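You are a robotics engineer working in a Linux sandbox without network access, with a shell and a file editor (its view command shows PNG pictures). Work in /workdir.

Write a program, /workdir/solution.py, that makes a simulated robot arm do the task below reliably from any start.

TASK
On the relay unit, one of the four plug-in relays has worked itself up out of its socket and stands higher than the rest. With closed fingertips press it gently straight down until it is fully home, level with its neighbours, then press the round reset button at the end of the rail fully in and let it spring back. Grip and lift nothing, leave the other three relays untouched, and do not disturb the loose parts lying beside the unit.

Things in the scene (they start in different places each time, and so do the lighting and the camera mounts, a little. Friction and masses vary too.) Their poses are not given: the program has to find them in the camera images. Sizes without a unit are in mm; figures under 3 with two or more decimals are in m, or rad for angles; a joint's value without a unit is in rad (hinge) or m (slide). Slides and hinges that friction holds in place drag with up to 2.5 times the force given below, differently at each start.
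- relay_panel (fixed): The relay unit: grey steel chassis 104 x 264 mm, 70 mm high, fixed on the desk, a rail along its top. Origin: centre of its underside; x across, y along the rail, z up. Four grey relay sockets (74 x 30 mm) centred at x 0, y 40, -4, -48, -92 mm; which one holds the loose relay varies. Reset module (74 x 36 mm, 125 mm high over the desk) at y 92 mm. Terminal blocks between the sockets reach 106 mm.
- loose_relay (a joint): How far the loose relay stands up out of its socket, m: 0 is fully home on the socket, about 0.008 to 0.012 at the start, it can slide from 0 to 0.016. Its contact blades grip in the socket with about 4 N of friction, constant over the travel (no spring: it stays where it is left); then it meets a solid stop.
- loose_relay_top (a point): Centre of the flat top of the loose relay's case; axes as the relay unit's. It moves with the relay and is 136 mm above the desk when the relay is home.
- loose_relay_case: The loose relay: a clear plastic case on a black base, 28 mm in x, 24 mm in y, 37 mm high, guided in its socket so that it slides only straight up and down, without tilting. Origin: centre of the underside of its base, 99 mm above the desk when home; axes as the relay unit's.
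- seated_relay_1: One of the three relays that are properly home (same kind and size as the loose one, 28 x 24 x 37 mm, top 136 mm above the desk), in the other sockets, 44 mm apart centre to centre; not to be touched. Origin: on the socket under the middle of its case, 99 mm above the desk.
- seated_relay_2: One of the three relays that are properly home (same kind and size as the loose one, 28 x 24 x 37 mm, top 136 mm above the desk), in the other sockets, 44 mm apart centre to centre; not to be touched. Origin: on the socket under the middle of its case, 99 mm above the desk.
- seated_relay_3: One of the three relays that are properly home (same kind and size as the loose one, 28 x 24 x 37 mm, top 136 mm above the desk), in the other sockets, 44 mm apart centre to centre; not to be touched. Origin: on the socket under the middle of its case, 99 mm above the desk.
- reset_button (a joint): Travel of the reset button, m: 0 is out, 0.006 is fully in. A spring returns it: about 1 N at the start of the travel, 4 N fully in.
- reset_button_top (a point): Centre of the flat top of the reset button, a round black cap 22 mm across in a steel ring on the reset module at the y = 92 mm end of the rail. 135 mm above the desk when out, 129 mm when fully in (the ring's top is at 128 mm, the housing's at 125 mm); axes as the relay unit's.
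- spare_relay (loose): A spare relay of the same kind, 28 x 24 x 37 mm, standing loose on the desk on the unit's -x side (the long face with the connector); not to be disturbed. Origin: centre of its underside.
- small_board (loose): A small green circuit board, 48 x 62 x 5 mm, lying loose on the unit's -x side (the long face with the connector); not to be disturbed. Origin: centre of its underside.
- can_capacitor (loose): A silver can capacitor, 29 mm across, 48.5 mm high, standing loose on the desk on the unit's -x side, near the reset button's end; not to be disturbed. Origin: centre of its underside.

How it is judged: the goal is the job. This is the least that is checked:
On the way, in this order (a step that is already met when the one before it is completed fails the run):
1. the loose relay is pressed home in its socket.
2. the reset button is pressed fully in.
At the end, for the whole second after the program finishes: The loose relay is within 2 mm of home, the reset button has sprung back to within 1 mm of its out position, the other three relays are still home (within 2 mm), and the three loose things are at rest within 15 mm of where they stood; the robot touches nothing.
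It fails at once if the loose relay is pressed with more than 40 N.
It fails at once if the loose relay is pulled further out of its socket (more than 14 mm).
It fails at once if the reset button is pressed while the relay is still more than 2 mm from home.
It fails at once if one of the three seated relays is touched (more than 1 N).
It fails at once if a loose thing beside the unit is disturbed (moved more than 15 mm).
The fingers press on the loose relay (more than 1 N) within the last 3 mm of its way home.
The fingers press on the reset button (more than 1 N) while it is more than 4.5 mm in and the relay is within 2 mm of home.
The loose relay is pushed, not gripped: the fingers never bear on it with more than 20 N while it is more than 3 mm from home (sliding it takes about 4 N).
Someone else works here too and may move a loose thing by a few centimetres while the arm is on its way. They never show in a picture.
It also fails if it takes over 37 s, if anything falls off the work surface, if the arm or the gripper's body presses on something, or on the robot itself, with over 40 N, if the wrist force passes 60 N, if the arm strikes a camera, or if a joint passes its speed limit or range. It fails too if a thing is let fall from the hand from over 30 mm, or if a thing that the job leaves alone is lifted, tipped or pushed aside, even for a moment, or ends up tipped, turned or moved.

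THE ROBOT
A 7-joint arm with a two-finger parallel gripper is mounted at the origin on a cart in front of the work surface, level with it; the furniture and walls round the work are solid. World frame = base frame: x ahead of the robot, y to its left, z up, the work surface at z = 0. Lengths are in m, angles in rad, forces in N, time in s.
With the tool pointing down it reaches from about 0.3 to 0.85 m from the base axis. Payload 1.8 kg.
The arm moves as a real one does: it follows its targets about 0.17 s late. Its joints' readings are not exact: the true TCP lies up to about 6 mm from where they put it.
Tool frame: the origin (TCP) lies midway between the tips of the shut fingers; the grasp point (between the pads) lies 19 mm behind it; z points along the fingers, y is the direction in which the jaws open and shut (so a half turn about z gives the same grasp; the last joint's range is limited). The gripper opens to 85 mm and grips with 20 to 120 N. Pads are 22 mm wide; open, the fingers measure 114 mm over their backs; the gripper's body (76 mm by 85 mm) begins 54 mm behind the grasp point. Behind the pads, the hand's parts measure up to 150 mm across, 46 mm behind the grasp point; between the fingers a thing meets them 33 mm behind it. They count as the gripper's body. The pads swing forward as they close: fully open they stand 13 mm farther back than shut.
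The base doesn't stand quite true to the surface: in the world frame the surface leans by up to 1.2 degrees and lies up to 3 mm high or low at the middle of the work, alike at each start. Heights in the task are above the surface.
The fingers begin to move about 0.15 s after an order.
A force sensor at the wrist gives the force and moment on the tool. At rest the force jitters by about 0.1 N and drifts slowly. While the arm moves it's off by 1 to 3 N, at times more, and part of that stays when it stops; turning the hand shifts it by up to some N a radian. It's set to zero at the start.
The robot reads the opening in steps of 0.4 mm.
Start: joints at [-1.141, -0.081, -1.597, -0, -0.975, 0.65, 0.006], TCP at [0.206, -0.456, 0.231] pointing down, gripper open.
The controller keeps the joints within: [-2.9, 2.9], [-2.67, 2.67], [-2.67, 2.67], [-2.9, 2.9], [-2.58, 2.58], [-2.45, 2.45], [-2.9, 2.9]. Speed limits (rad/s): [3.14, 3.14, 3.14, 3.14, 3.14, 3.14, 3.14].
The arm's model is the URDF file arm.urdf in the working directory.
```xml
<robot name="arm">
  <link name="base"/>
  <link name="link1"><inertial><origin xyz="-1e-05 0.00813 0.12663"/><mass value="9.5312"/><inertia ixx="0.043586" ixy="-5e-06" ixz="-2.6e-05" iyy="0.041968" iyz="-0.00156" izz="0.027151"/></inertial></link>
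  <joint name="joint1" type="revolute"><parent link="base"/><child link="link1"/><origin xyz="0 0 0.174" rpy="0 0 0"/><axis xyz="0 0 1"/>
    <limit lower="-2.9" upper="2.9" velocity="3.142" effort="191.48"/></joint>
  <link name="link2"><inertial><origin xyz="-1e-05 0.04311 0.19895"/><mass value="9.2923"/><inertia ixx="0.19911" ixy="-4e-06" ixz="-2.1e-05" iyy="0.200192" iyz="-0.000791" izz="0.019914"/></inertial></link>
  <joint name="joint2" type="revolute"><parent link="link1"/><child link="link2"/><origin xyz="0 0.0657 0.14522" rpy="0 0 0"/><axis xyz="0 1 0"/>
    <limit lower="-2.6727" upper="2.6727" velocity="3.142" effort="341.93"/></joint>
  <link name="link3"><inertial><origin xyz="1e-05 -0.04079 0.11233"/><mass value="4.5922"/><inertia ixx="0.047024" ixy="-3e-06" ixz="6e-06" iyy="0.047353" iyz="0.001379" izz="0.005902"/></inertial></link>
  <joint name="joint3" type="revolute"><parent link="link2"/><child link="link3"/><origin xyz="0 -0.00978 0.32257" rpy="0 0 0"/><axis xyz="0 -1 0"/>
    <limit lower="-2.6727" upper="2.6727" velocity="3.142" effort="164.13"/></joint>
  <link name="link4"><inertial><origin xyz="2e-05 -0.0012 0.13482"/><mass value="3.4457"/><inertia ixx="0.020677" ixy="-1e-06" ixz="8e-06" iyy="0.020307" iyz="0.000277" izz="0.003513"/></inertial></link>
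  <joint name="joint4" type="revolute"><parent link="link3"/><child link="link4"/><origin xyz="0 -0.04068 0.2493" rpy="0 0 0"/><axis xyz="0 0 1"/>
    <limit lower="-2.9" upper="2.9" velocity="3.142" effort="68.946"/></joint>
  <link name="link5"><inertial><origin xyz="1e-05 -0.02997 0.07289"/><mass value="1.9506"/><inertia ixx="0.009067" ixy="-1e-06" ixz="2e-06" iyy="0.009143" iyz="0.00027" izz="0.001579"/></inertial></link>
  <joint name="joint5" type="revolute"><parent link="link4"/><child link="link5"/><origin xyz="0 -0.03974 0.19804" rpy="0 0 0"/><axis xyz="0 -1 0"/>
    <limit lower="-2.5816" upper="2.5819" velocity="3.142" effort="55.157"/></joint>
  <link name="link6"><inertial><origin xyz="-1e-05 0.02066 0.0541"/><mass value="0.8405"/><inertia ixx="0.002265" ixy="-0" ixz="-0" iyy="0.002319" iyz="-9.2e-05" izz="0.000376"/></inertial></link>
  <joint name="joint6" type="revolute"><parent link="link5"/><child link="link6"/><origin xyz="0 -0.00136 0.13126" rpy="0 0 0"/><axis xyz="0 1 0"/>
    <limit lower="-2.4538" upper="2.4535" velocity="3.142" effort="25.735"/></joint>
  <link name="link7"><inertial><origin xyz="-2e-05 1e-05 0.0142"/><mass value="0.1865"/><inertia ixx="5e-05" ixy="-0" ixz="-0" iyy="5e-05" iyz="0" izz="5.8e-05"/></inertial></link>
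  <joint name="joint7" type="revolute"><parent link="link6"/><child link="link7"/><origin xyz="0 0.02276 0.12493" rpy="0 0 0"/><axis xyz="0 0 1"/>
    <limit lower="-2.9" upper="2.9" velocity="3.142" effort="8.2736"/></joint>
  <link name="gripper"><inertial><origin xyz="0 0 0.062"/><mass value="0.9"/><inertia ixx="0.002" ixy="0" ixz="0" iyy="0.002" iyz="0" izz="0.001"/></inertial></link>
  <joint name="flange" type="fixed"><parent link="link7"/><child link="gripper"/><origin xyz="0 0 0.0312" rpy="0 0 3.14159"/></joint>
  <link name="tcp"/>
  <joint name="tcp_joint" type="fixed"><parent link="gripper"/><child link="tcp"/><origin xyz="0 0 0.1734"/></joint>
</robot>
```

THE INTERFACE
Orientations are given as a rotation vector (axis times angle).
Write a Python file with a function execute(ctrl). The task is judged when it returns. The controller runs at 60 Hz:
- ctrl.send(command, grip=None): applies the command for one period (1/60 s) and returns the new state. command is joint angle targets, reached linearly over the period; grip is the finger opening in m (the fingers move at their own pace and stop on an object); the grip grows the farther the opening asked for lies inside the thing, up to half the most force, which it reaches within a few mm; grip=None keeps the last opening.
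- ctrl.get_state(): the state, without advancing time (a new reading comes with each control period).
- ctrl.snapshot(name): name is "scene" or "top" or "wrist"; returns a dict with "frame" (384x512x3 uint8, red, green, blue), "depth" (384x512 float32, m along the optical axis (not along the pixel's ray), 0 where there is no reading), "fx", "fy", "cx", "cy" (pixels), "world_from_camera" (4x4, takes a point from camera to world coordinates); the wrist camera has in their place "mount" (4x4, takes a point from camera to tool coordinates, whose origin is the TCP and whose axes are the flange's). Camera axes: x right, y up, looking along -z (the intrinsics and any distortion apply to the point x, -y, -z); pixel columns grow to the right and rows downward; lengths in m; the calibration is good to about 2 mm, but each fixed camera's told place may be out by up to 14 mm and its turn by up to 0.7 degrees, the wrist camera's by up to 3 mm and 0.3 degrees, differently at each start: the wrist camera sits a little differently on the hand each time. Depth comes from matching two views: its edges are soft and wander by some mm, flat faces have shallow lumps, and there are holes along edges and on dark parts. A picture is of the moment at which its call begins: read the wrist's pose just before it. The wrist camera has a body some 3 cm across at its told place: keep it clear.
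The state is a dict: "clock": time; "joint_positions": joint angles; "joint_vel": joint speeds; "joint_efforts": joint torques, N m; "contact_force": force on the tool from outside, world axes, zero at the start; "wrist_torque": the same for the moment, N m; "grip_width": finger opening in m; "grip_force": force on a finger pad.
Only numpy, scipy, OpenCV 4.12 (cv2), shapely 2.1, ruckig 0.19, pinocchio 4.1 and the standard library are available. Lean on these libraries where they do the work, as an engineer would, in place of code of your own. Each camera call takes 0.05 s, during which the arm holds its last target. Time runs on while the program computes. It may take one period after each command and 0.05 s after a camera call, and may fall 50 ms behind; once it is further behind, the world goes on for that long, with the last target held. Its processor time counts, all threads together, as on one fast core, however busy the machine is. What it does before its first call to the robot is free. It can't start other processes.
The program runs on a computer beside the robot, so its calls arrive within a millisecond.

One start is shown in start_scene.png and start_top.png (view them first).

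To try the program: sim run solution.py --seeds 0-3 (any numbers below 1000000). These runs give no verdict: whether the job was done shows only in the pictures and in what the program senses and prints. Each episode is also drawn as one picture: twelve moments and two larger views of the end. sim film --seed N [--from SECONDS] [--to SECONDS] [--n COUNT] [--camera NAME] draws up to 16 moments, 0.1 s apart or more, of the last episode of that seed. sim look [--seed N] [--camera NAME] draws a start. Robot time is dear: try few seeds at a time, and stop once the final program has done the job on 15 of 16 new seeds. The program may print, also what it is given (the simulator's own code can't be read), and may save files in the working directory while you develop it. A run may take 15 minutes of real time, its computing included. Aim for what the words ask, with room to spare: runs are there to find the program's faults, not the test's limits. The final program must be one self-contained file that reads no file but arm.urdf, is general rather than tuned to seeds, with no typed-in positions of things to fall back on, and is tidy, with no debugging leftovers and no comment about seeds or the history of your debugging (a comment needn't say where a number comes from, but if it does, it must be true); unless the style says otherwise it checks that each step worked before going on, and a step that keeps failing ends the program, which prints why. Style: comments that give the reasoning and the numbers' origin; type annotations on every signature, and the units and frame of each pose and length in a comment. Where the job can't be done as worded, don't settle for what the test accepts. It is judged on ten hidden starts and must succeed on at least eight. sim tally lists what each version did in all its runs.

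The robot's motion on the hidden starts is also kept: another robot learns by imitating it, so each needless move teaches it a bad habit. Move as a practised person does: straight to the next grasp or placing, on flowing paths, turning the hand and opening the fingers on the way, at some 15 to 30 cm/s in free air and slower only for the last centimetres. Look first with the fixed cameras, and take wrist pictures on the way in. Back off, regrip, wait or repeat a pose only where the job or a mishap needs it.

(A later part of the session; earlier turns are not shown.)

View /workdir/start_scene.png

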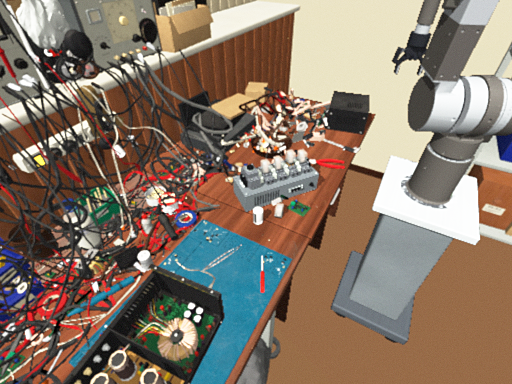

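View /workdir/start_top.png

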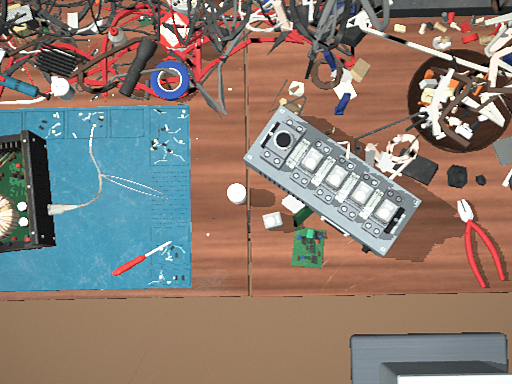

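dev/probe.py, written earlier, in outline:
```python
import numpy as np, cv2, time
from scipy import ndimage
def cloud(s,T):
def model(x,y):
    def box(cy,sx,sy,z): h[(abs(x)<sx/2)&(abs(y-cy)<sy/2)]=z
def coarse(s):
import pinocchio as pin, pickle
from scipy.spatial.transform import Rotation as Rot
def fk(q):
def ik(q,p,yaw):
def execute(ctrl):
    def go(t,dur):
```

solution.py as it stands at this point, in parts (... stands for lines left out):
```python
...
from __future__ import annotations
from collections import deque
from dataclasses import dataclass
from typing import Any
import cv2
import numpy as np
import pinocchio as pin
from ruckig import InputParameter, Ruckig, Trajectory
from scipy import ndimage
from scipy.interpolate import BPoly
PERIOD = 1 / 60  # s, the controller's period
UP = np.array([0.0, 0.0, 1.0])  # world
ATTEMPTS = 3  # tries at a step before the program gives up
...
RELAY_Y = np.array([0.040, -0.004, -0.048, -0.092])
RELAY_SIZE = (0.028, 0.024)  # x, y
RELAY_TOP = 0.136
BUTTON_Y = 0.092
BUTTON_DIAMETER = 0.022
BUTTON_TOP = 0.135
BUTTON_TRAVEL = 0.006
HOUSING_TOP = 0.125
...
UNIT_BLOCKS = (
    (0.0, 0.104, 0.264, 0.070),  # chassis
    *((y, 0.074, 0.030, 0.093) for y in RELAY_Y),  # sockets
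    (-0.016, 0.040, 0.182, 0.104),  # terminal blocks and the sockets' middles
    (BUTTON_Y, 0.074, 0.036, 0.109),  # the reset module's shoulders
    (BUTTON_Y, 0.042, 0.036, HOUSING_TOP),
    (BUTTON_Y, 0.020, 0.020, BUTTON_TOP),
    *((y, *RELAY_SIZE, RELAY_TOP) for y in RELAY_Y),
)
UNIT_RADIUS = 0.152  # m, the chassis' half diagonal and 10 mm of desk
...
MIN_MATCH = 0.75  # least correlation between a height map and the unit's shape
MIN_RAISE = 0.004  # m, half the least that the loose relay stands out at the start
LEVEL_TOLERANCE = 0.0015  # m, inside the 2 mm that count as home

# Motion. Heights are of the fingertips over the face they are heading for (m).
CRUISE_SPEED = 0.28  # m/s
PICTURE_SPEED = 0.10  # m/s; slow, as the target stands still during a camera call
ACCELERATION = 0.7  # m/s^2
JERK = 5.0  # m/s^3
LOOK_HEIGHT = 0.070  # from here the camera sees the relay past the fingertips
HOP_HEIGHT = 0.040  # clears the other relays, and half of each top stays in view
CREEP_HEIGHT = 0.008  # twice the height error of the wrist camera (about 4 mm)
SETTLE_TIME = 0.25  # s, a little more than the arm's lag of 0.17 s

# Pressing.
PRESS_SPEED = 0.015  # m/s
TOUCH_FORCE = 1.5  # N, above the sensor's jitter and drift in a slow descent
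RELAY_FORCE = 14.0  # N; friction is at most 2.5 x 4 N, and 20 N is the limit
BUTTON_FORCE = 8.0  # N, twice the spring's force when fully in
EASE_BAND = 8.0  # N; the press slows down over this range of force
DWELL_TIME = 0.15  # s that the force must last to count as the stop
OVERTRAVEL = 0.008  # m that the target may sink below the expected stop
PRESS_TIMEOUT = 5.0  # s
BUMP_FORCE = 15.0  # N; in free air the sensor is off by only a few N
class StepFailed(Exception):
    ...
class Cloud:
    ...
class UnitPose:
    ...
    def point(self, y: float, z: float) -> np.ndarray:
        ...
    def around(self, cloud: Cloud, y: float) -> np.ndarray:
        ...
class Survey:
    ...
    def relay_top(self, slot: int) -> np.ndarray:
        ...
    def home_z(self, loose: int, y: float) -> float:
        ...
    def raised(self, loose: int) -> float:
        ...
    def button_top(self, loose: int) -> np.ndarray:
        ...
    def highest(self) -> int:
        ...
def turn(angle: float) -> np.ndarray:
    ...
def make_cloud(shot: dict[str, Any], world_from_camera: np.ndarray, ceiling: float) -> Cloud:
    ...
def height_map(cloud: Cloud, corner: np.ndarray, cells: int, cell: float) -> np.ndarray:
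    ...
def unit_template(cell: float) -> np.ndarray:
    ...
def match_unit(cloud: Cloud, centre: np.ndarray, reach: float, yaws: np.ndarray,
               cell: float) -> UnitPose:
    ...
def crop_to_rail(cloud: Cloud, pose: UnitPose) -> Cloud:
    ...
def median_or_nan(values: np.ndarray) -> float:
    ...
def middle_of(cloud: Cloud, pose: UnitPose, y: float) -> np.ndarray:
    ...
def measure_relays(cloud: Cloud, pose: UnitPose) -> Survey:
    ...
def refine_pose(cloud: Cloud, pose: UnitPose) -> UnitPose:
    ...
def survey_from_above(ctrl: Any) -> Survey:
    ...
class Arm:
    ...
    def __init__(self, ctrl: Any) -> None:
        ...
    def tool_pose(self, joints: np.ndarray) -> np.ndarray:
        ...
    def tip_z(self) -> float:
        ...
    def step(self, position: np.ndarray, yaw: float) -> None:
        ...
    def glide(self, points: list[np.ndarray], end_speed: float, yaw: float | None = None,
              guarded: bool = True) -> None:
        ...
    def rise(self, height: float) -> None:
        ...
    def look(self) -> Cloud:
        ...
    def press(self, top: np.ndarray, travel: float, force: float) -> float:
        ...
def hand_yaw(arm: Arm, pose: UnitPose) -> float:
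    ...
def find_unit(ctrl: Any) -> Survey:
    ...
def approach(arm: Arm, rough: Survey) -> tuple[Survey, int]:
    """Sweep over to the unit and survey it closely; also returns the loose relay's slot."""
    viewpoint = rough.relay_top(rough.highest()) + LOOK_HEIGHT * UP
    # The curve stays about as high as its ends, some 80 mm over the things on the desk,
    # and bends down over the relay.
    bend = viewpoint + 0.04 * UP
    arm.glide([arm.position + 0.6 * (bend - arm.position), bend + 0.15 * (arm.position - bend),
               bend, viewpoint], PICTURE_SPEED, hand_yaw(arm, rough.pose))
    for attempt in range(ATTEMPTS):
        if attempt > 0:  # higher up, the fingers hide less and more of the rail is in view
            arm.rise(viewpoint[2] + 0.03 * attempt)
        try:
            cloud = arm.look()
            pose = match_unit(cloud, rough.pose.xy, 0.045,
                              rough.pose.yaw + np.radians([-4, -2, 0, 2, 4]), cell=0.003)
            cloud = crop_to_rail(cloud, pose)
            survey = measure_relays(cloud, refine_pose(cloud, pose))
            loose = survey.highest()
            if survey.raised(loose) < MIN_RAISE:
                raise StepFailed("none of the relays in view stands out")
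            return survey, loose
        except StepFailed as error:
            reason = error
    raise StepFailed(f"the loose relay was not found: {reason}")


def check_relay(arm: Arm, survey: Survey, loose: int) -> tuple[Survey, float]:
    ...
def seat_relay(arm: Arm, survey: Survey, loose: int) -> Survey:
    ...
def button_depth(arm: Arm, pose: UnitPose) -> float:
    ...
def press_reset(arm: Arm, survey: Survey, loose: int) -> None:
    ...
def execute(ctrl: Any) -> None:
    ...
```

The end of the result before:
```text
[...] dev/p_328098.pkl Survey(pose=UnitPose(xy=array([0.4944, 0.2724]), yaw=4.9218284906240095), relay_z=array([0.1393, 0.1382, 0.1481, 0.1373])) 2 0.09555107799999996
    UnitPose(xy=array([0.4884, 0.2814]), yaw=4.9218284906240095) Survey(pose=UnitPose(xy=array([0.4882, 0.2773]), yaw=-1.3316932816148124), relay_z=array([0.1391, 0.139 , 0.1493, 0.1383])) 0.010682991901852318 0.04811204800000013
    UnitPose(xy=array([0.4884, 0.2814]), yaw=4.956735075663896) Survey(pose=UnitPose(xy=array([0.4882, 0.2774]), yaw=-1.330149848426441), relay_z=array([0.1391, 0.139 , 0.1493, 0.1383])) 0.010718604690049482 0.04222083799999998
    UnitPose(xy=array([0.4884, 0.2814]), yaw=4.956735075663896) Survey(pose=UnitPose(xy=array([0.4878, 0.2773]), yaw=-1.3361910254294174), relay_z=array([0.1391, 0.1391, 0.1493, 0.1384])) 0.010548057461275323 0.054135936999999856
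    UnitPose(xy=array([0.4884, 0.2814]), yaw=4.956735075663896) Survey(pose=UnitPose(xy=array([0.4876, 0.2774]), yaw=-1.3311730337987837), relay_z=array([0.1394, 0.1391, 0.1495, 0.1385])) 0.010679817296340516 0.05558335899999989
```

```bash
cd /workdir; python3 - <<'E'
s=open('solution.py').read()
s=s.replace("""    viewpoint = rough.relay_top(rough.highest()) + LOOK_HEIGHT * UP
""","""    # The task's height for the relays is better than the top camera's (out by up to 15 mm).
    viewpoint = rough.pose.point(RELAY_Y[rough.highest()], RELAY_TOP + LOOK_HEIGHT)
""")
s=s.replace("LOOK_HEIGHT = 0.070  # from here","LOOK_HEIGHT = 0.080  # from here")
s=s.replace("""            survey = measure_relays(cloud, refine_pose(cloud, pose))
""","""            # The match may be some mm out and clip the faces; the second fit sees them whole.
            survey = measure_relays(cloud, refine_pose(cloud, refine_pose(cloud, pose)))
""")
open('solution.py','w').write(s)
E
cat > dev/tail.py <<'E'

import pickle as _pk
_exec=execute
class _W:
    def __init__(s,c): s.c=c;s.log=[];s.pics=[]
    def get_state(s): return s.c.get_state()
    def send(s,q,g=None):
        st=s.c.send(q,g);s.log.append((q,st));return st
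    def snapshot(s,n):
        st=s.c.get_state();p=s.c.snapshot(n);s.pics.append((n,st,p));return p
def execute(ctrl):
    w=_W(ctrl)
    try:_exec(w)
    finally:
        tag=int(w.pics[0][2]['world_from_camera'][0,3]*1e6);print(tag)
        _pk.dump((w.log,w.pics),open(f'/workdir/dev/r_{tag}.pkl','wb'))
E
cat > dev/show.py <<'E'
import sys,pickle,numpy as np;sys.path.insert(0,'dev')
from probe import fk
np.set_printoptions(precision=1,suppress=True,linewidth=200)
log,pics=pickle.load(open(f'dev/r_{sys.argv[1]}.pkl','rb'))
print([round(p[1]['clock'],2) for p in pics])
t=np.array([s['clock'] for q,s in log]);print('gaps',[(round(t[i],2),round(d,3)) for i,d in enumerate(np.diff(t)) if d>.02])
A=np.array([fk(s['joint_positions'])[:3,3] for q,s in log])*1e3;v=np.linalg.norm(np.gradient(A,t,axis=0),axis=1)
for i,(q,s) in enumerate(log):
    if i%(4 if t[i]>3 else 15)==0:print(f"{s['clock']:.2f}",fk(q)[:3,3]*1e3,A[i],f'{v[i]:.0f}',s['contact_force'],round(s['grip_force'],1))
E
cat solution.py dev/tail.py > dev/logged.py; sim run dev/logged.py --seeds 0-1; python3 dev/show.py 328098
```

```text
seed 0: ran (10.9 s)
  peaks (forces smoothed over 0.04 s; joint_speed as a share of its limit): {'wrist_N': 19.12, 'joint_speed': 0.3}
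  printed:
    relay 3 pressed 11.1 mm, now +0.1 mm from level
    button pressed 5.3 mm, now -0.0 mm in
    done: the relay is home and the reset button has been pressed
    328098
seed 1: ran (10.97 s)
  peaks (forces smoothed over 0.04 s; joint_speed as a share of its limit): {'wrist_N': 18.08, 'joint_speed': 0.27}
  printed:
    relay 4 pressed 10.1 mm, now -0.1 mm from level
    button pressed 5.5 mm, now +0.1 mm in
    done: the relay is home and the reset button has been pressed
    317945
seed 0 drawn, picture: /workdir/pics/film_11_0.png
seed 1 drawn, picture: /workdir/pics/film_11_1.png
2 run
[0.0, 3.18, 6.33, 9.55]
gaps [(np.float64(3.18), np.float64(0.067)), (np.float64(6.33), np.float64(0.067))]
0.07 [ 203.4 -449.8  222.1] [ 203.3 -449.2  221.3] 22 [ 0.2  0.4 -0.8] 0.0
0.32 [ 208.  -436.5  222.8] [ 202.6 -446.3  218.2] 32 [-0.8 -0.4 -0.2] 0.0
0.57 [ 225.8 -384.5  225.2] [ 213.7 -420.2  223. ] 200 [-0.2  0.2 -1.4] 0.0
0.82 [ 248.5 -318.3  228.4] [ 234.7 -360.7  227.1] 277 [-1.3 -0.   0.4] 0.0
1.07 [ 271.1 -252.2  231.5] [ 257.5 -294.8  230.7] 280 [-0.2  1.1 -0.1] 0.0
1.32 [ 293.8 -186.   234.5] [ 280.2 -228.7  233.9] 280 [-1.1  0.1 -0.7] 0.0
1.57 [ 316.5 -119.8  237.5] [ 302.8 -162.6  237. ] 280 [-0.7  0.2 -0.2] 0.0
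1.82 [339.1 -53.6 240.3] [325.6 -96.6 239. ] 280 [ 0.3  0.2 -0.8] 0.0
2.07 [361.8  12.6 242.8] [343.9 -30.1 239.9] 278 [ 0.2 -0.6 -0.6] 0.0
2.32 [384.5  78.8 244.7] [366.3  35.3 242.3] 277 [-0.4  1.   1.1] 0.0
2.57 [407.2 145.1 245.3] [388.6 100.9 243.8] 277 [ 0.1 -0.2  0.3] 0.0
2.82 [429.8 211.2 242.4] [411.2 166.5 243.5] 278 [ 0.2  0.4 -0.1] 0.0
3.07 [446.4 259.5 227.6] [433.  229.8 236.9] 236 [0.3 1.1 0.3] 0.0
3.13 [447.7 263.6 221. ] [437.4 242.8 232.6] 195 [0.2 0.7 0.1] 0.0
3.25 [448.  264.4 214.3] [441.1 256.6 222.7] 112 [0.3 0.6 0.1] 0.0
3.32 [447.5 264.8 207.2] [441.9 259.7 217.3] 73 [ 0.2 -0.4 -1.1] 0.0
3.38 [445.9 265.2 198.5] [444.6 262.3 215. ] 78 [-0.2 -0.2 -0.8] 0.0
3.45 [443.4 265.6 188.5] [448.8 265.2 213.2] 78 [0.7 0.4 1.9] 0.0
3.52 [441.8 265.8 178.2] [448.7 266.2 206.1] 153 [1.2 0.7 0.5] 0.0
3.58 [441.3 265.8 169.2] [445.2 265.8 194.8] 186 [-0.1  0.  -0.2] 0.0
3.65 [441.2 265.8 162.9] [442.5 265.4 183.4] 164 [-0.7  0.1 -0.9] 0.0
3.72 [441.2 265.8 159.6] [441.2 265.3 173.5] 132 [-0.3 -0.2 -0.8] 0.0
3.78 [441.2 265.8 158.2] [440.5 265.2 166.1] 89 [ 0.1 -0.2 -0.4] 0.0
3.85 [441.2 265.8 157.2] [440.4 265.3 161.6] 47 [ 0.2 -0.1 -0.5] 0.0
3.92 [441.2 265.8 156.2] [440.9 265.6 159.5] 23 [ 0.1  0.2 -0.7] 0.0
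3.98 [441.2 265.8 155.2] [441.4 266.  158.5] 16 [-0.2  0.3  0.1] 0.0
4.05 [441.2 265.8 154.2] [441.6 266.2 157.5] 16 [ 0.1  0.3 -0.1] 0.0
4.12 [441.2 265.8 153.2] [441.6 266.  156.3] 18 [ 0.3 -0.1 -0.1] 0.0
4.18 [441.2 265.8 152.2] [441.6 265.9 155.1] 18 [ 0.2 -0.1 -0.2] 0.0
4.25 [441.2 265.8 151.2] [441.5 265.9 153.9] 17 [ 0.3 -0.1  0.1] 0.0
4.32 [441.2 265.8 150.2] [441.4 265.8 152.8] 17 [ 0.2  0.2 -0.3] 0.0
4.38 [441.2 265.8 149.2] [441.4 265.8 151.7] 16 [-0.3  0.2 -0.4] 0.0
4.45 [441.2 265.8 148.2] [441.3 265.8 150.7] 16 [ 0.2  0.2 -0.5] 0.0
4.52 [441.2 265.8 147.2] [441.3 265.8 149.6] 15 [ 0.1  0.  -0.2] 0.0
4.58 [441.2 265.8 146.2] [441.3 265.8 149. ] 1 [-0.6 -0.1  2.4] 1.1
4.65 [441.2 265.8 145.2] [441.4 265.8 148.8] 9 [-1.2 -0.7  5.8] 2.9
4.72 [441.2 265.8 144.2] [441.4 265.8 147.8] 18 [-1.2 -0.6  5.9] 2.9
4.78 [441.2 265.8 143.2] [441.4 265.8 146.7] 15 [-1.2 -0.6  5.4] 2.9
4.85 [441.2 265.8 142.2] [441.4 265.8 145.7] 15 [-1.  -0.8  5.5] 2.9
4.92 [441.2 265.8 141.2] [441.4 265.7 144.7] 15 [-0.9 -0.4  5.6] 2.9
4.98 [441.2 265.8 140.2] [441.4 265.7 143.7] 15 [-0.9 -0.6  5.6] 2.9
5.05 [441.2 265.8 139.2] [441.4 265.8 142.7] 15 [-1.1 -0.7  5.6] 2.9
5.12 [441.2 265.8 138.2] [441.4 265.7 141.7] 15 [-1.4 -0.6  5.6] 2.9
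5.18 [441.2 265.8 137.2] [441.4 265.7 140.7] 15 [-1.3 -1.1  5.6] 2.9
5.25 [441.2 265.8 136.2] [441.4 265.7 139.7] 15 [-1.2 -1.2  5.8] 2.9
5.32 [441.2 265.8 135.2] [441.4 265.7 138.7] 15 [-0.9 -0.7  5.3] 2.9
5.38 [441.2 265.8 134.4] [441.4 265.7 138.3] 1 [-2.1 -0.9 14.5] 7.7
5.45 [441.2 265.8 134.1] [441.4 265.8 138.3] 1 [-2.9 -1.4 15.5] 7.8
5.52 [441.2 265.8 134.2] [441.4 265.8 138.3] 0 [-3.4 -1.9 17.8] 8.9
5.58 [441.2 265.8 134.6] [441.5 265.8 138.3] 0 [-3.7 -1.9 18.5] 9.3
5.65 [441.2 265.8 134.9] [441.5 265.8 138.3] 0 [-3.8 -1.9 18.6] 9.3
5.72 [441.2 265.8 136.6] [441.5 265.8 138.3] 0 [-3.7 -1.9 18.5] 9.3
5.78 [441.4 265.9 141.1] [441.5 265.8 138.3] 0 [-3.7 -1.9 18.6] 9.4
5.85 [442.5 266.1 148.6] [441.5 265.8 138.3] 0 [-3.7 -1.9 18.6] 9.3
5.92 [446.4 267.1 158.4] [441.4 265.8 138.4] 2 [-1.6 -1.3  8.9] 4.5
5.98 [455.2 269.2 167.8] [441.  265.7 139.5] 64 [ 0.5  0.5 -2. ] 0.0
6.05 [467.6 272.2 173.8] [442.1 266.4 148.4] 216 [-2.3 -1.2 -1.3] 0.0
6.12 [480.6 275.3 176.8] [452.  271.2 161.3] 232 [0.1 1.2 1.4] 0.0
6.18 [492.  278.1 178.2] [461.6 273.4 169. ] 175 [-0.8 -0.4  1.5] 0.0
6.25 [500.7 280.2 178.6] [472.7 276.2 172.3] 178 [-0.6 -0.1  0.4] 0.0
6.32 [507.6 281.8 178.7] [483.7 278.8 173.7] 157 [-0.3 -0.4  0.8] 0.0
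6.43 [514.2 283.5 178.5] [498.5 282.1 174.1] 103 [ 0.5  0.3 -0.3] 0.0
6.50 [522.  285.3 177.5] [503.  282.9 174.1] 62 [-1.1 -0.3 -0.8] 0.0
6.57 [532.  287.8 175.6] [508.9 284.1 175.4] 120 [-1.4 -0.7 -0.5] 0.0
6.63 [543.9 290.7 172.5] [517.8 286.  176.5] 147 [-0.4 -0.1  0.2] 0.0
6.70 [555.9 293.6 168.4] [527.6 288.4 175.7] 159 [ 0.9 -0.1  0.9] 0.0
6.77 [566.6 296.2 163.2] [538.3 290.9 172.8] 180 [-0.3 -0.3 -0.2] 0.0
6.83 [573.9 298.  157.3] [549.6 293.5 168.5] 188 [ 0.7 -0.4  0.3] 0.0
6.90 [576.8 298.7 151.6] [560.2 295.9 163.1] 171 [0.2 0.1 1.4] 0.0
6.97 [577.2 298.8 148.2] [568.1 297.6 156.8] 134 [ 0.9  0.2 -0. ] 0.0
7.03 [577.2 298.8 146.7] [571.9 298.3 150.7] 86 [ 1.2 -0.3 -0.6] 0.0
7.10 [577.2 298.8 145.7] [573.1 298.2 146.8] 37 [ 0.1  0.4 -0.5] 0.0
7.17 [577.2 298.8 144.7] [574.2 298.3 145.8] 20 [0.1 0.5 0.1] 0.0
7.23 [577.2 298.8 143.7] [575.3 298.7 146.2] 15 [ 0.3  0.6 -0.2] 0.0
7.30 [577.2 298.8 142.7] [575.9 298.8 146.2] 12 [ 0.1 -0.  -0.2] 0.0
7.37 [577.2 298.8 141.7] [576.7 299.  145.5] 16 [ 0.2  0.1 -0.2] 0.0
7.43 [577.2 298.8 140.7] [577.4 299.2 144.9] 15 [ 0.1  0.1 -0.3] 0.0
7.50 [577.2 298.8 139.7] [578.1 299.4 144.3] 13 [ 0.2  0.1 -0.1] 0.0
7.57 [577.2 298.8 138.7] [578.6 299.6 143.7] 13 [ 0.3  0.3 -0.3] 0.0
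7.63 [577.2 298.8 137.7] [579.2 299.8 143.1] 13 [ 0.2  0.3 -0.2] 0.0
7.70 [577.2 298.8 136.7] [579.4 299.9 142.1] 23 [ 0.3  0.4 -0.1] 0.0
7.77 [577.2 298.8 135.7] [578.7 299.6 140.2] 34 [ 0.1  0.4 -0.2] 0.0
7.83 [577.2 298.8 134.7] [578.  299.2 138.3] 28 [ 0.1  0.2 -0.1] 0.0
7.90 [577.2 298.8 133.7] [577.7 299.  136.8] 18 [0.2 0.4 0.8] 0.5
7.97 [577.2 298.8 132.8] [577.7 299.  135.9] 11 [-0.1 -0.   1.4] 0.7
8.03 [577.2 298.8 131.9] [577.7 299.  135. ] 15 [-0.1 -0.1  1.8] 0.9
8.10 [577.2 298.8 131. ] [577.7 299.  134. ] 16 [0.1 0.2 2.4] 1.2
8.17 [577.2 298.8 130.2] [577.7 299.  133. ] 14 [-0.3  0.   2.9] 1.4
8.23 [577.2 298.8 129.5] [577.7 299.  132.1] 13 [-0.2 -0.   3.5] 1.7
8.30 [577.2 298.8 128.8] [577.7 299.  131.3] 12 [-0.1 -0.1  3.8] 1.9
8.37 [577.2 298.8 128.4] [577.7 299.  130.8] 3 [-1.  -0.5  7.2] 3.6
8.43 [577.2 298.8 128.2] [577.7 299.  130.8] 0 [-1.3 -0.8  9.8] 4.9
8.50 [577.2 298.8 128.3] [577.7 299.  130.8] 1 [-1.5 -0.5 10. ] 5.0
8.57 [577.2 298.8 128.5] [577.7 299.  130.7] 0 [-1.6 -0.7 10.1] 5.0
8.63 [577.2 298.8 128.9] [577.7 299.  130.7] 0 [-1.7 -0.8 10.2] 5.1
8.70 [577.2 298.8 131.2] [577.7 299.  130.7] 0 [-1.7 -0.7 10.6] 5.2
8.77 [577.2 298.8 136.3] [577.7 299.  130.7] 0 [-1.7 -0.7 10.5] 5.2
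8.83 [577.2 298.8 144.4] [577.7 299.  130.7] 0 [-1.8 -0.7 10.4] 5.2
8.90 [577.2 298.8 154.5] [577.7 299.  130.9] 8 [0.5 0.1 3.9] 2.1
8.97 [577.2 298.8 165.1] [577.6 298.9 133.4] 86 [2.4 0.8 1. ] 1.2
9.03 [577.2 298.8 174.8] [574.4 297.3 141.9] 165 [-1.1 -1.3  0.1] 0.0
9.10 [577.2 298.8 182.2] [574.8 297.5 154. ] 203 [-0.7 -0.3 -0.8] 0.0
9.17 [577.2 298.8 186.6] [577.3 298.7 167.3] 191 [ 0.7 -0.1  0.1] 0.0
9.23 [577.2 298.8 188.2] [578.6 299.5 177.9] 127 [0.1 0.4 0.5] 0.0
9.30 [577.2 298.8 188.5] [578.6 299.5 184.1] 61 [ 0.2 -0.1  0.3] 0.0
9.37 [577.2 298.8 188.5] [578.  299.1 186.5] 20 [0.4 0.2 0.1] 0.0
9.43 [577.2 298.8 188.5] [577.2 298.8 186.8] 12 [-0.   0.2 -0.1] 0.0
9.50 [577.2 298.8 188.5] [576.7 298.5 186.7] 5 [ 0.   0.  -0.7] 0.0
```

View /workdir/pics/film_11_0.png

```bash
cd /workdir; sim film --seed 0 --from 4.2 --to 8.7 --n 12 --camera wrist; python3 dev/show.py 317945 | sed -n '14,200p'
```

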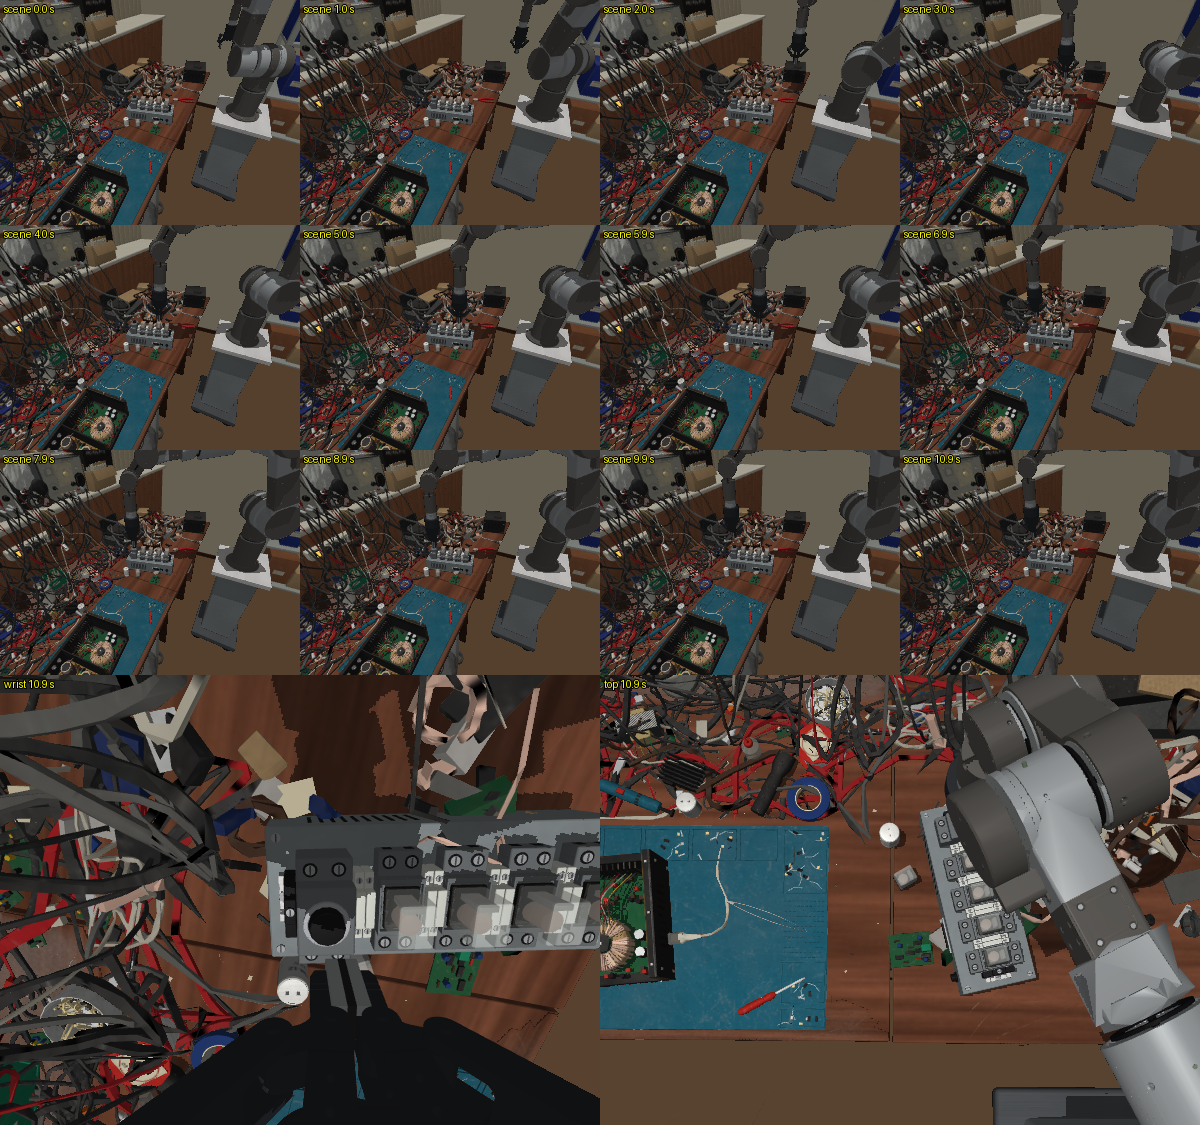

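```text
picture: /workdir/pics/part_0_0.png
2.82 [407.2 190.2 224.4] [396.4 165.5 235.9] 214 [0.1 0.7 1.1] 0.0
3.05 [409.6 190.9 205.4] [404.1 189.5 218.5] 64 [-0.   0.  -1.1] 0.0
3.12 [413.2 187.5 197.3] [408.1 191.8 217. ] 81 [0.8 0.7 1.1] 0.0
3.18 [417.5 183.1 188.3] [411.1 192.5 212. ] 114 [0.3 0.8 0.9] 0.0
3.25 [420.3 180.  178.4] [412.7 190.3 203.1] 162 [ 0.3  1.5 -0.5] 0.0
3.32 [421.4 178.9 169.3] [415.8 186.3 193. ] 171 [ 0.1  0.3 -0.3] 0.0
3.38 [421.6 178.7 163. ] [418.4 183.  182.7] 163 [ 0.5 -0.6 -0.4] 0.0
3.45 [421.6 178.7 159.6] [419.6 180.4 173.1] 133 [ 0.5  0.2 -0. ] 0.0
3.52 [421.6 178.7 158.1] [419.8 179.1 165.7] 88 [-0.6  0.4 -0.8] 0.0
3.58 [421.6 178.7 157.1] [420.2 178.6 161.4] 45 [ 0.1  0.3 -1.1] 0.0
3.65 [421.6 178.7 156.1] [421.  178.7 159.4] 23 [ 0.3  0.4 -0.7] 0.0
3.72 [421.6 178.7 155.1] [421.7 178.9 158.4] 16 [ 0.3  0.5 -0.2] 0.0
3.78 [421.6 178.7 154.1] [422.  179.  157.5] 16 [ 0.4  0.8 -0.2] 0.0
3.85 [421.6 178.7 153.1] [422.  178.9 156.3] 18 [ 0.3  0.7 -0.4] 0.0
3.92 [421.6 178.7 152.1] [421.9 178.9 155.1] 18 [-0.1  0.6 -0.2] 0.0
3.98 [421.6 178.7 151.1] [421.8 178.8 153.9] 17 [ 0.   0.6 -0. ] 0.0
4.05 [421.6 178.7 150.1] [421.8 178.8 152.8] 16 [0.1 0.7 0. ] 0.0
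4.12 [421.6 178.7 149.1] [421.7 178.7 151.7] 16 [ 0.4  0.5 -0.1] 0.0
4.18 [421.6 178.7 148.1] [421.7 178.7 150.7] 16 [ 0.2  0.4 -0. ] 0.0
4.25 [421.6 178.7 147.1] [421.7 178.7 149.6] 15 [ 0.2  0.2 -0.3] 0.0
4.32 [421.6 178.7 146.1] [421.7 178.7 148.7] 2 [0.  0.1 7.2] 4.2
4.38 [421.6 178.7 145.2] [421.8 178.7 148.7] 2 [-1.3  0.1  6.8] 3.3
4.45 [421.6 178.7 144.4] [421.8 178.7 148.3] 12 [-1.9 -0.2  8.8] 4.3
4.52 [421.6 178.7 143.6] [421.8 178.7 147.3] 15 [-1.4 -0.2  8.6] 4.4
4.58 [421.6 178.7 142.9] [421.8 178.7 146.4] 12 [-1.4 -0.3  8.8] 4.3
4.65 [421.6 178.7 142.1] [421.8 178.7 145.7] 12 [-1.4 -0.5  8.9] 4.3
4.72 [421.6 178.7 141.4] [421.8 178.7 144.9] 11 [-1.5 -0.2  8.6] 4.3
4.78 [421.6 178.7 140.7] [421.8 178.7 144.1] 11 [-1.5 -0.2  8.7] 4.3
4.85 [421.6 178.7 139.9] [421.8 178.7 143.4] 11 [-1.3 -0.2  8.9] 4.3
4.92 [421.6 178.7 139.2] [421.8 178.7 142.6] 11 [-1.6 -0.3  8.7] 4.3
4.98 [421.6 178.7 138.5] [421.8 178.7 141.9] 11 [-1.7 -0.7  9. ] 4.3
5.05 [421.6 178.7 137.7] [421.8 178.7 141.2] 11 [-1.7 -0.4  8.8] 4.3
5.12 [421.6 178.7 137. ] [421.8 178.7 140.4] 11 [-1.5 -0.3  8.9] 4.3
5.18 [421.6 178.7 136.3] [421.8 178.7 139.7] 11 [-1.5 -0.2  9.1] 4.3
5.25 [421.6 178.7 135.6] [421.8 178.7 139. ] 10 [-1.5  0.   8.6] 4.3
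5.32 [421.6 178.7 135.2] [421.8 178.7 138.8] 1 [-2.2 -0.2 11.1] 5.1
5.38 [421.6 178.7 135.1] [421.8 178.7 138.8] 1 [-3.  -0.6 15.9] 7.8
5.45 [421.6 178.7 135.4] [421.9 178.7 138.8] 0 [-3.3 -0.8 17.8] 8.8
5.52 [421.6 178.7 135.7] [421.9 178.7 138.8] 0 [-3.3 -0.8 18.1] 8.9
5.58 [421.6 178.7 136.2] [421.9 178.7 138.8] 0 [-3.5 -0.7 18.1] 8.9
5.65 [421.6 178.7 138.6] [421.9 178.7 138.8] 0 [-3.4 -0.7 17.9] 8.9
5.72 [421.9 179.1 143.9] [421.9 178.7 138.8] 0 [-3.4 -0.7 18. ] 8.9
5.78 [423.2 180.7 152.1] [421.9 178.7 138.8] 1 [-3.1 -0.7 17.2] 8.6
5.85 [427.2 185.7 161.8] [421.7 178.7 138.9] 9 [-0.3  0.   0.1] 0.2
5.92 [434.5 195.  169.9] [421.1 178.5 142.7] 125 [-1.5  0.2 -2.8] 0.0
5.98 [443.8 206.7 174.9] [425.9 182.4 154.1] 251 [-2.1 -1.6 -0.1] 0.0
6.05 [453.4 218.9 177.5] [433.3 190.3 164.3] 189 [ 0.3 -1.   1.9] 0.0
6.12 [462.1 229.9 178.8] [440.6 199.7 170. ] 214 [-0.   0.6  0.5] 0.0
6.18 [469.1 238.7 179.3] [449.5 210.6 173.2] 217 [0.3 0.6 0.5] 0.0
6.25 [474.4 245.4 179.4] [458.1 221.3 174.7] 191 [0.5 1.4 0.8] 0.0
6.32 [478.7 250.8 179.4] [465.1 230.4 175.1] 155 [ 0.2  0.9 -0.4] 0.0
6.43 [483.  256.3 179. ] [474.2 242.2 174.9] 86 [ 1.5  1.7 -0.1] 0.0
6.50 [488.2 263.  178. ] [476.6 246.2 175.4] 84 [-0.  -0.7 -0.7] 0.0
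6.57 [495.1 271.9 176.4] [480.8 251.9 176.8] 129 [-0.5  0.4  0.1] 0.0
6.63 [503.5 282.7 173.8] [486.7 259.2 177.5] 150 [ 0.3 -0.2  0.5] 0.0
6.70 [512.4 294.3 170.5] [493.2 267.6 176.5] 172 [-1.3 -1.5  0.8] 0.0
6.77 [520.9 305.3 166.5] [500.6 277.3 174.1] 201 [-0.2 -0.2  0.5] 0.0
6.83 [528.1 314.6 161.8] [509.  288.1 170.7] 215 [-0.1  0.8 -1.3] 0.0
6.90 [533.  321.  156.7] [517.3 298.8 166.5] 206 [ 0.6  0.5 -0.4] 0.0
6.97 [535.1 323.8 151.4] [524.5 308.3 161.5] 178 [-0.2  1.4  0.7] 0.0
7.03 [535.4 324.2 148.1] [529.8 315.4 155.9] 136 [ 1.   1.1 -0.1] 0.0
7.10 [535.5 324.2 146.6] [532.5 319.4 150.4] 84 [ 0.4  1.3 -0.2] 0.0
7.17 [535.5 324.2 145.6] [532.9 320.9 146.7] 38 [-0.  1. -1.] 0.0
7.23 [535.5 324.2 144.6] [533.5 321.8 145.7] 19 [ 0.2  0.1 -0.6] 0.0
7.30 [535.5 324.2 143.6] [534.3 322.7 145.9] 14 [ 0.1  0.1 -0.1] 0.0
7.37 [535.5 324.2 142.6] [534.6 323.1 145.8] 9 [-0.1  0.2  0.4] 0.0
7.43 [535.5 324.2 141.6] [535.2 323.6 145.2] 17 [0.1 0.3 0.1] 0.0
7.50 [535.5 324.2 140.6] [535.9 324.1 144.7] 15 [0.  0.3 0.3] 0.0
7.57 [535.5 324.2 139.6] [536.4 324.6 144.1] 13 [-0.1  0.3 -0.1] 0.0
7.63 [535.5 324.2 138.6] [536.9 324.9 143.4] 13 [ 0.2  0.3 -0.1] 0.0
7.70 [535.5 324.2 137.6] [537.4 325.3 142.9] 13 [0.3 0.2 0.2] 0.0
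7.77 [535.5 324.2 136.6] [537.5 325.4 141.9] 23 [0.5 0.2 0.8] 0.0
7.83 [535.5 324.2 135.6] [536.9 325.  140. ] 34 [-0.2  0.7  0.4] 0.0
7.90 [535.5 324.2 134.6] [536.2 324.6 138.1] 27 [ 0.1  0.3 -0.1] 0.0
7.97 [535.5 324.2 133.6] [535.9 324.4 136.6] 17 [0.7 0.3 0.9] 0.5
8.03 [535.5 324.2 132.6] [535.9 324.4 135.7] 12 [0.1 0.3 1.6] 0.7
8.10 [535.5 324.2 131.7] [535.9 324.4 134.8] 15 [-0.1  0.2  2.3] 1.0
8.17 [535.5 324.2 130.9] [535.9 324.4 133.8] 15 [0.3 0.2 2.5] 1.2
8.23 [535.5 324.2 130.1] [535.9 324.4 132.8] 14 [0.1 0.6 2.7] 1.5
8.30 [535.5 324.2 129.3] [535.9 324.4 131.9] 13 [-0.2  0.4  3.7] 1.7
8.37 [535.5 324.2 128.6] [535.9 324.4 131.1] 12 [-0.2  0.1  4.1] 1.9
8.43 [535.5 324.2 128.3] [536.  324.4 130.7] 3 [-0.8  0.2  6.4] 3.1
8.50 [535.5 324.2 128.1] [536.  324.4 130.6] 1 [-1.  -0.4  9.9] 4.9
8.57 [535.5 324.2 128.2] [536.  324.4 130.6] 1 [-1.5 -0.4 10.6] 5.3
8.63 [535.5 324.2 128.3] [536.  324.4 130.6] 0 [-1.7 -0.4 10.8] 5.3
8.70 [535.5 324.2 128.8] [536.  324.4 130.6] 0 [-1.6 -0.5 10.8] 5.3
8.77 [535.5 324.2 131.1] [536.  324.4 130.6] 0 [-1.6 -0.5 11.1] 5.5
8.83 [535.5 324.2 136.2] [536.  324.4 130.6] 0 [-1.6 -0.5 11.1] 5.4
8.90 [535.5 324.2 144.3] [536.  324.4 130.6] 0 [-1.6 -0.4 11. ] 5.4
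8.97 [535.5 324.2 154.3] [535.9 324.4 130.8] 9 [0.6 0.5 3.8] 2.0
9.03 [535.5 324.2 164.9] [535.8 324.3 133.5] 89 [2.9 1.8 0.2] 1.2
9.10 [535.5 324.2 174.6] [532.7 322.5 142. ] 164 [-1.  -0.8 -1.2] 0.0
9.17 [535.5 324.2 182. ] [533.1 322.8 154.1] 202 [-0.1  0.3 -0.6] 0.0
9.23 [535.5 324.2 186.4] [535.6 324.2 167.3] 189 [1.1 0.4 1. ] 0.0
9.30 [535.5 324.2 188.1] [536.7 325.  177.7] 125 [0.8 1.1 0.9] 0.0
9.37 [535.5 324.2 188.3] [536.8 324.9 183.8] 62 [ 0.3 -0.1  0.8] 0.0
9.43 [535.5 324.2 188.3] [536.2 324.6 186.3] 21 [0.3 0.4 0.4] 0.0
9.50 [535.5 324.2 188.3] [535.4 324.2 186.7] 11 [ 0.3  0.3 -0.2] 0.0
9.57 [535.5 324.2 188.3] [535.  323.9 186.6] 5 [ 0.4  0.4 -0.1] 0.0
```

View /workdir/pics/part_0_0.png

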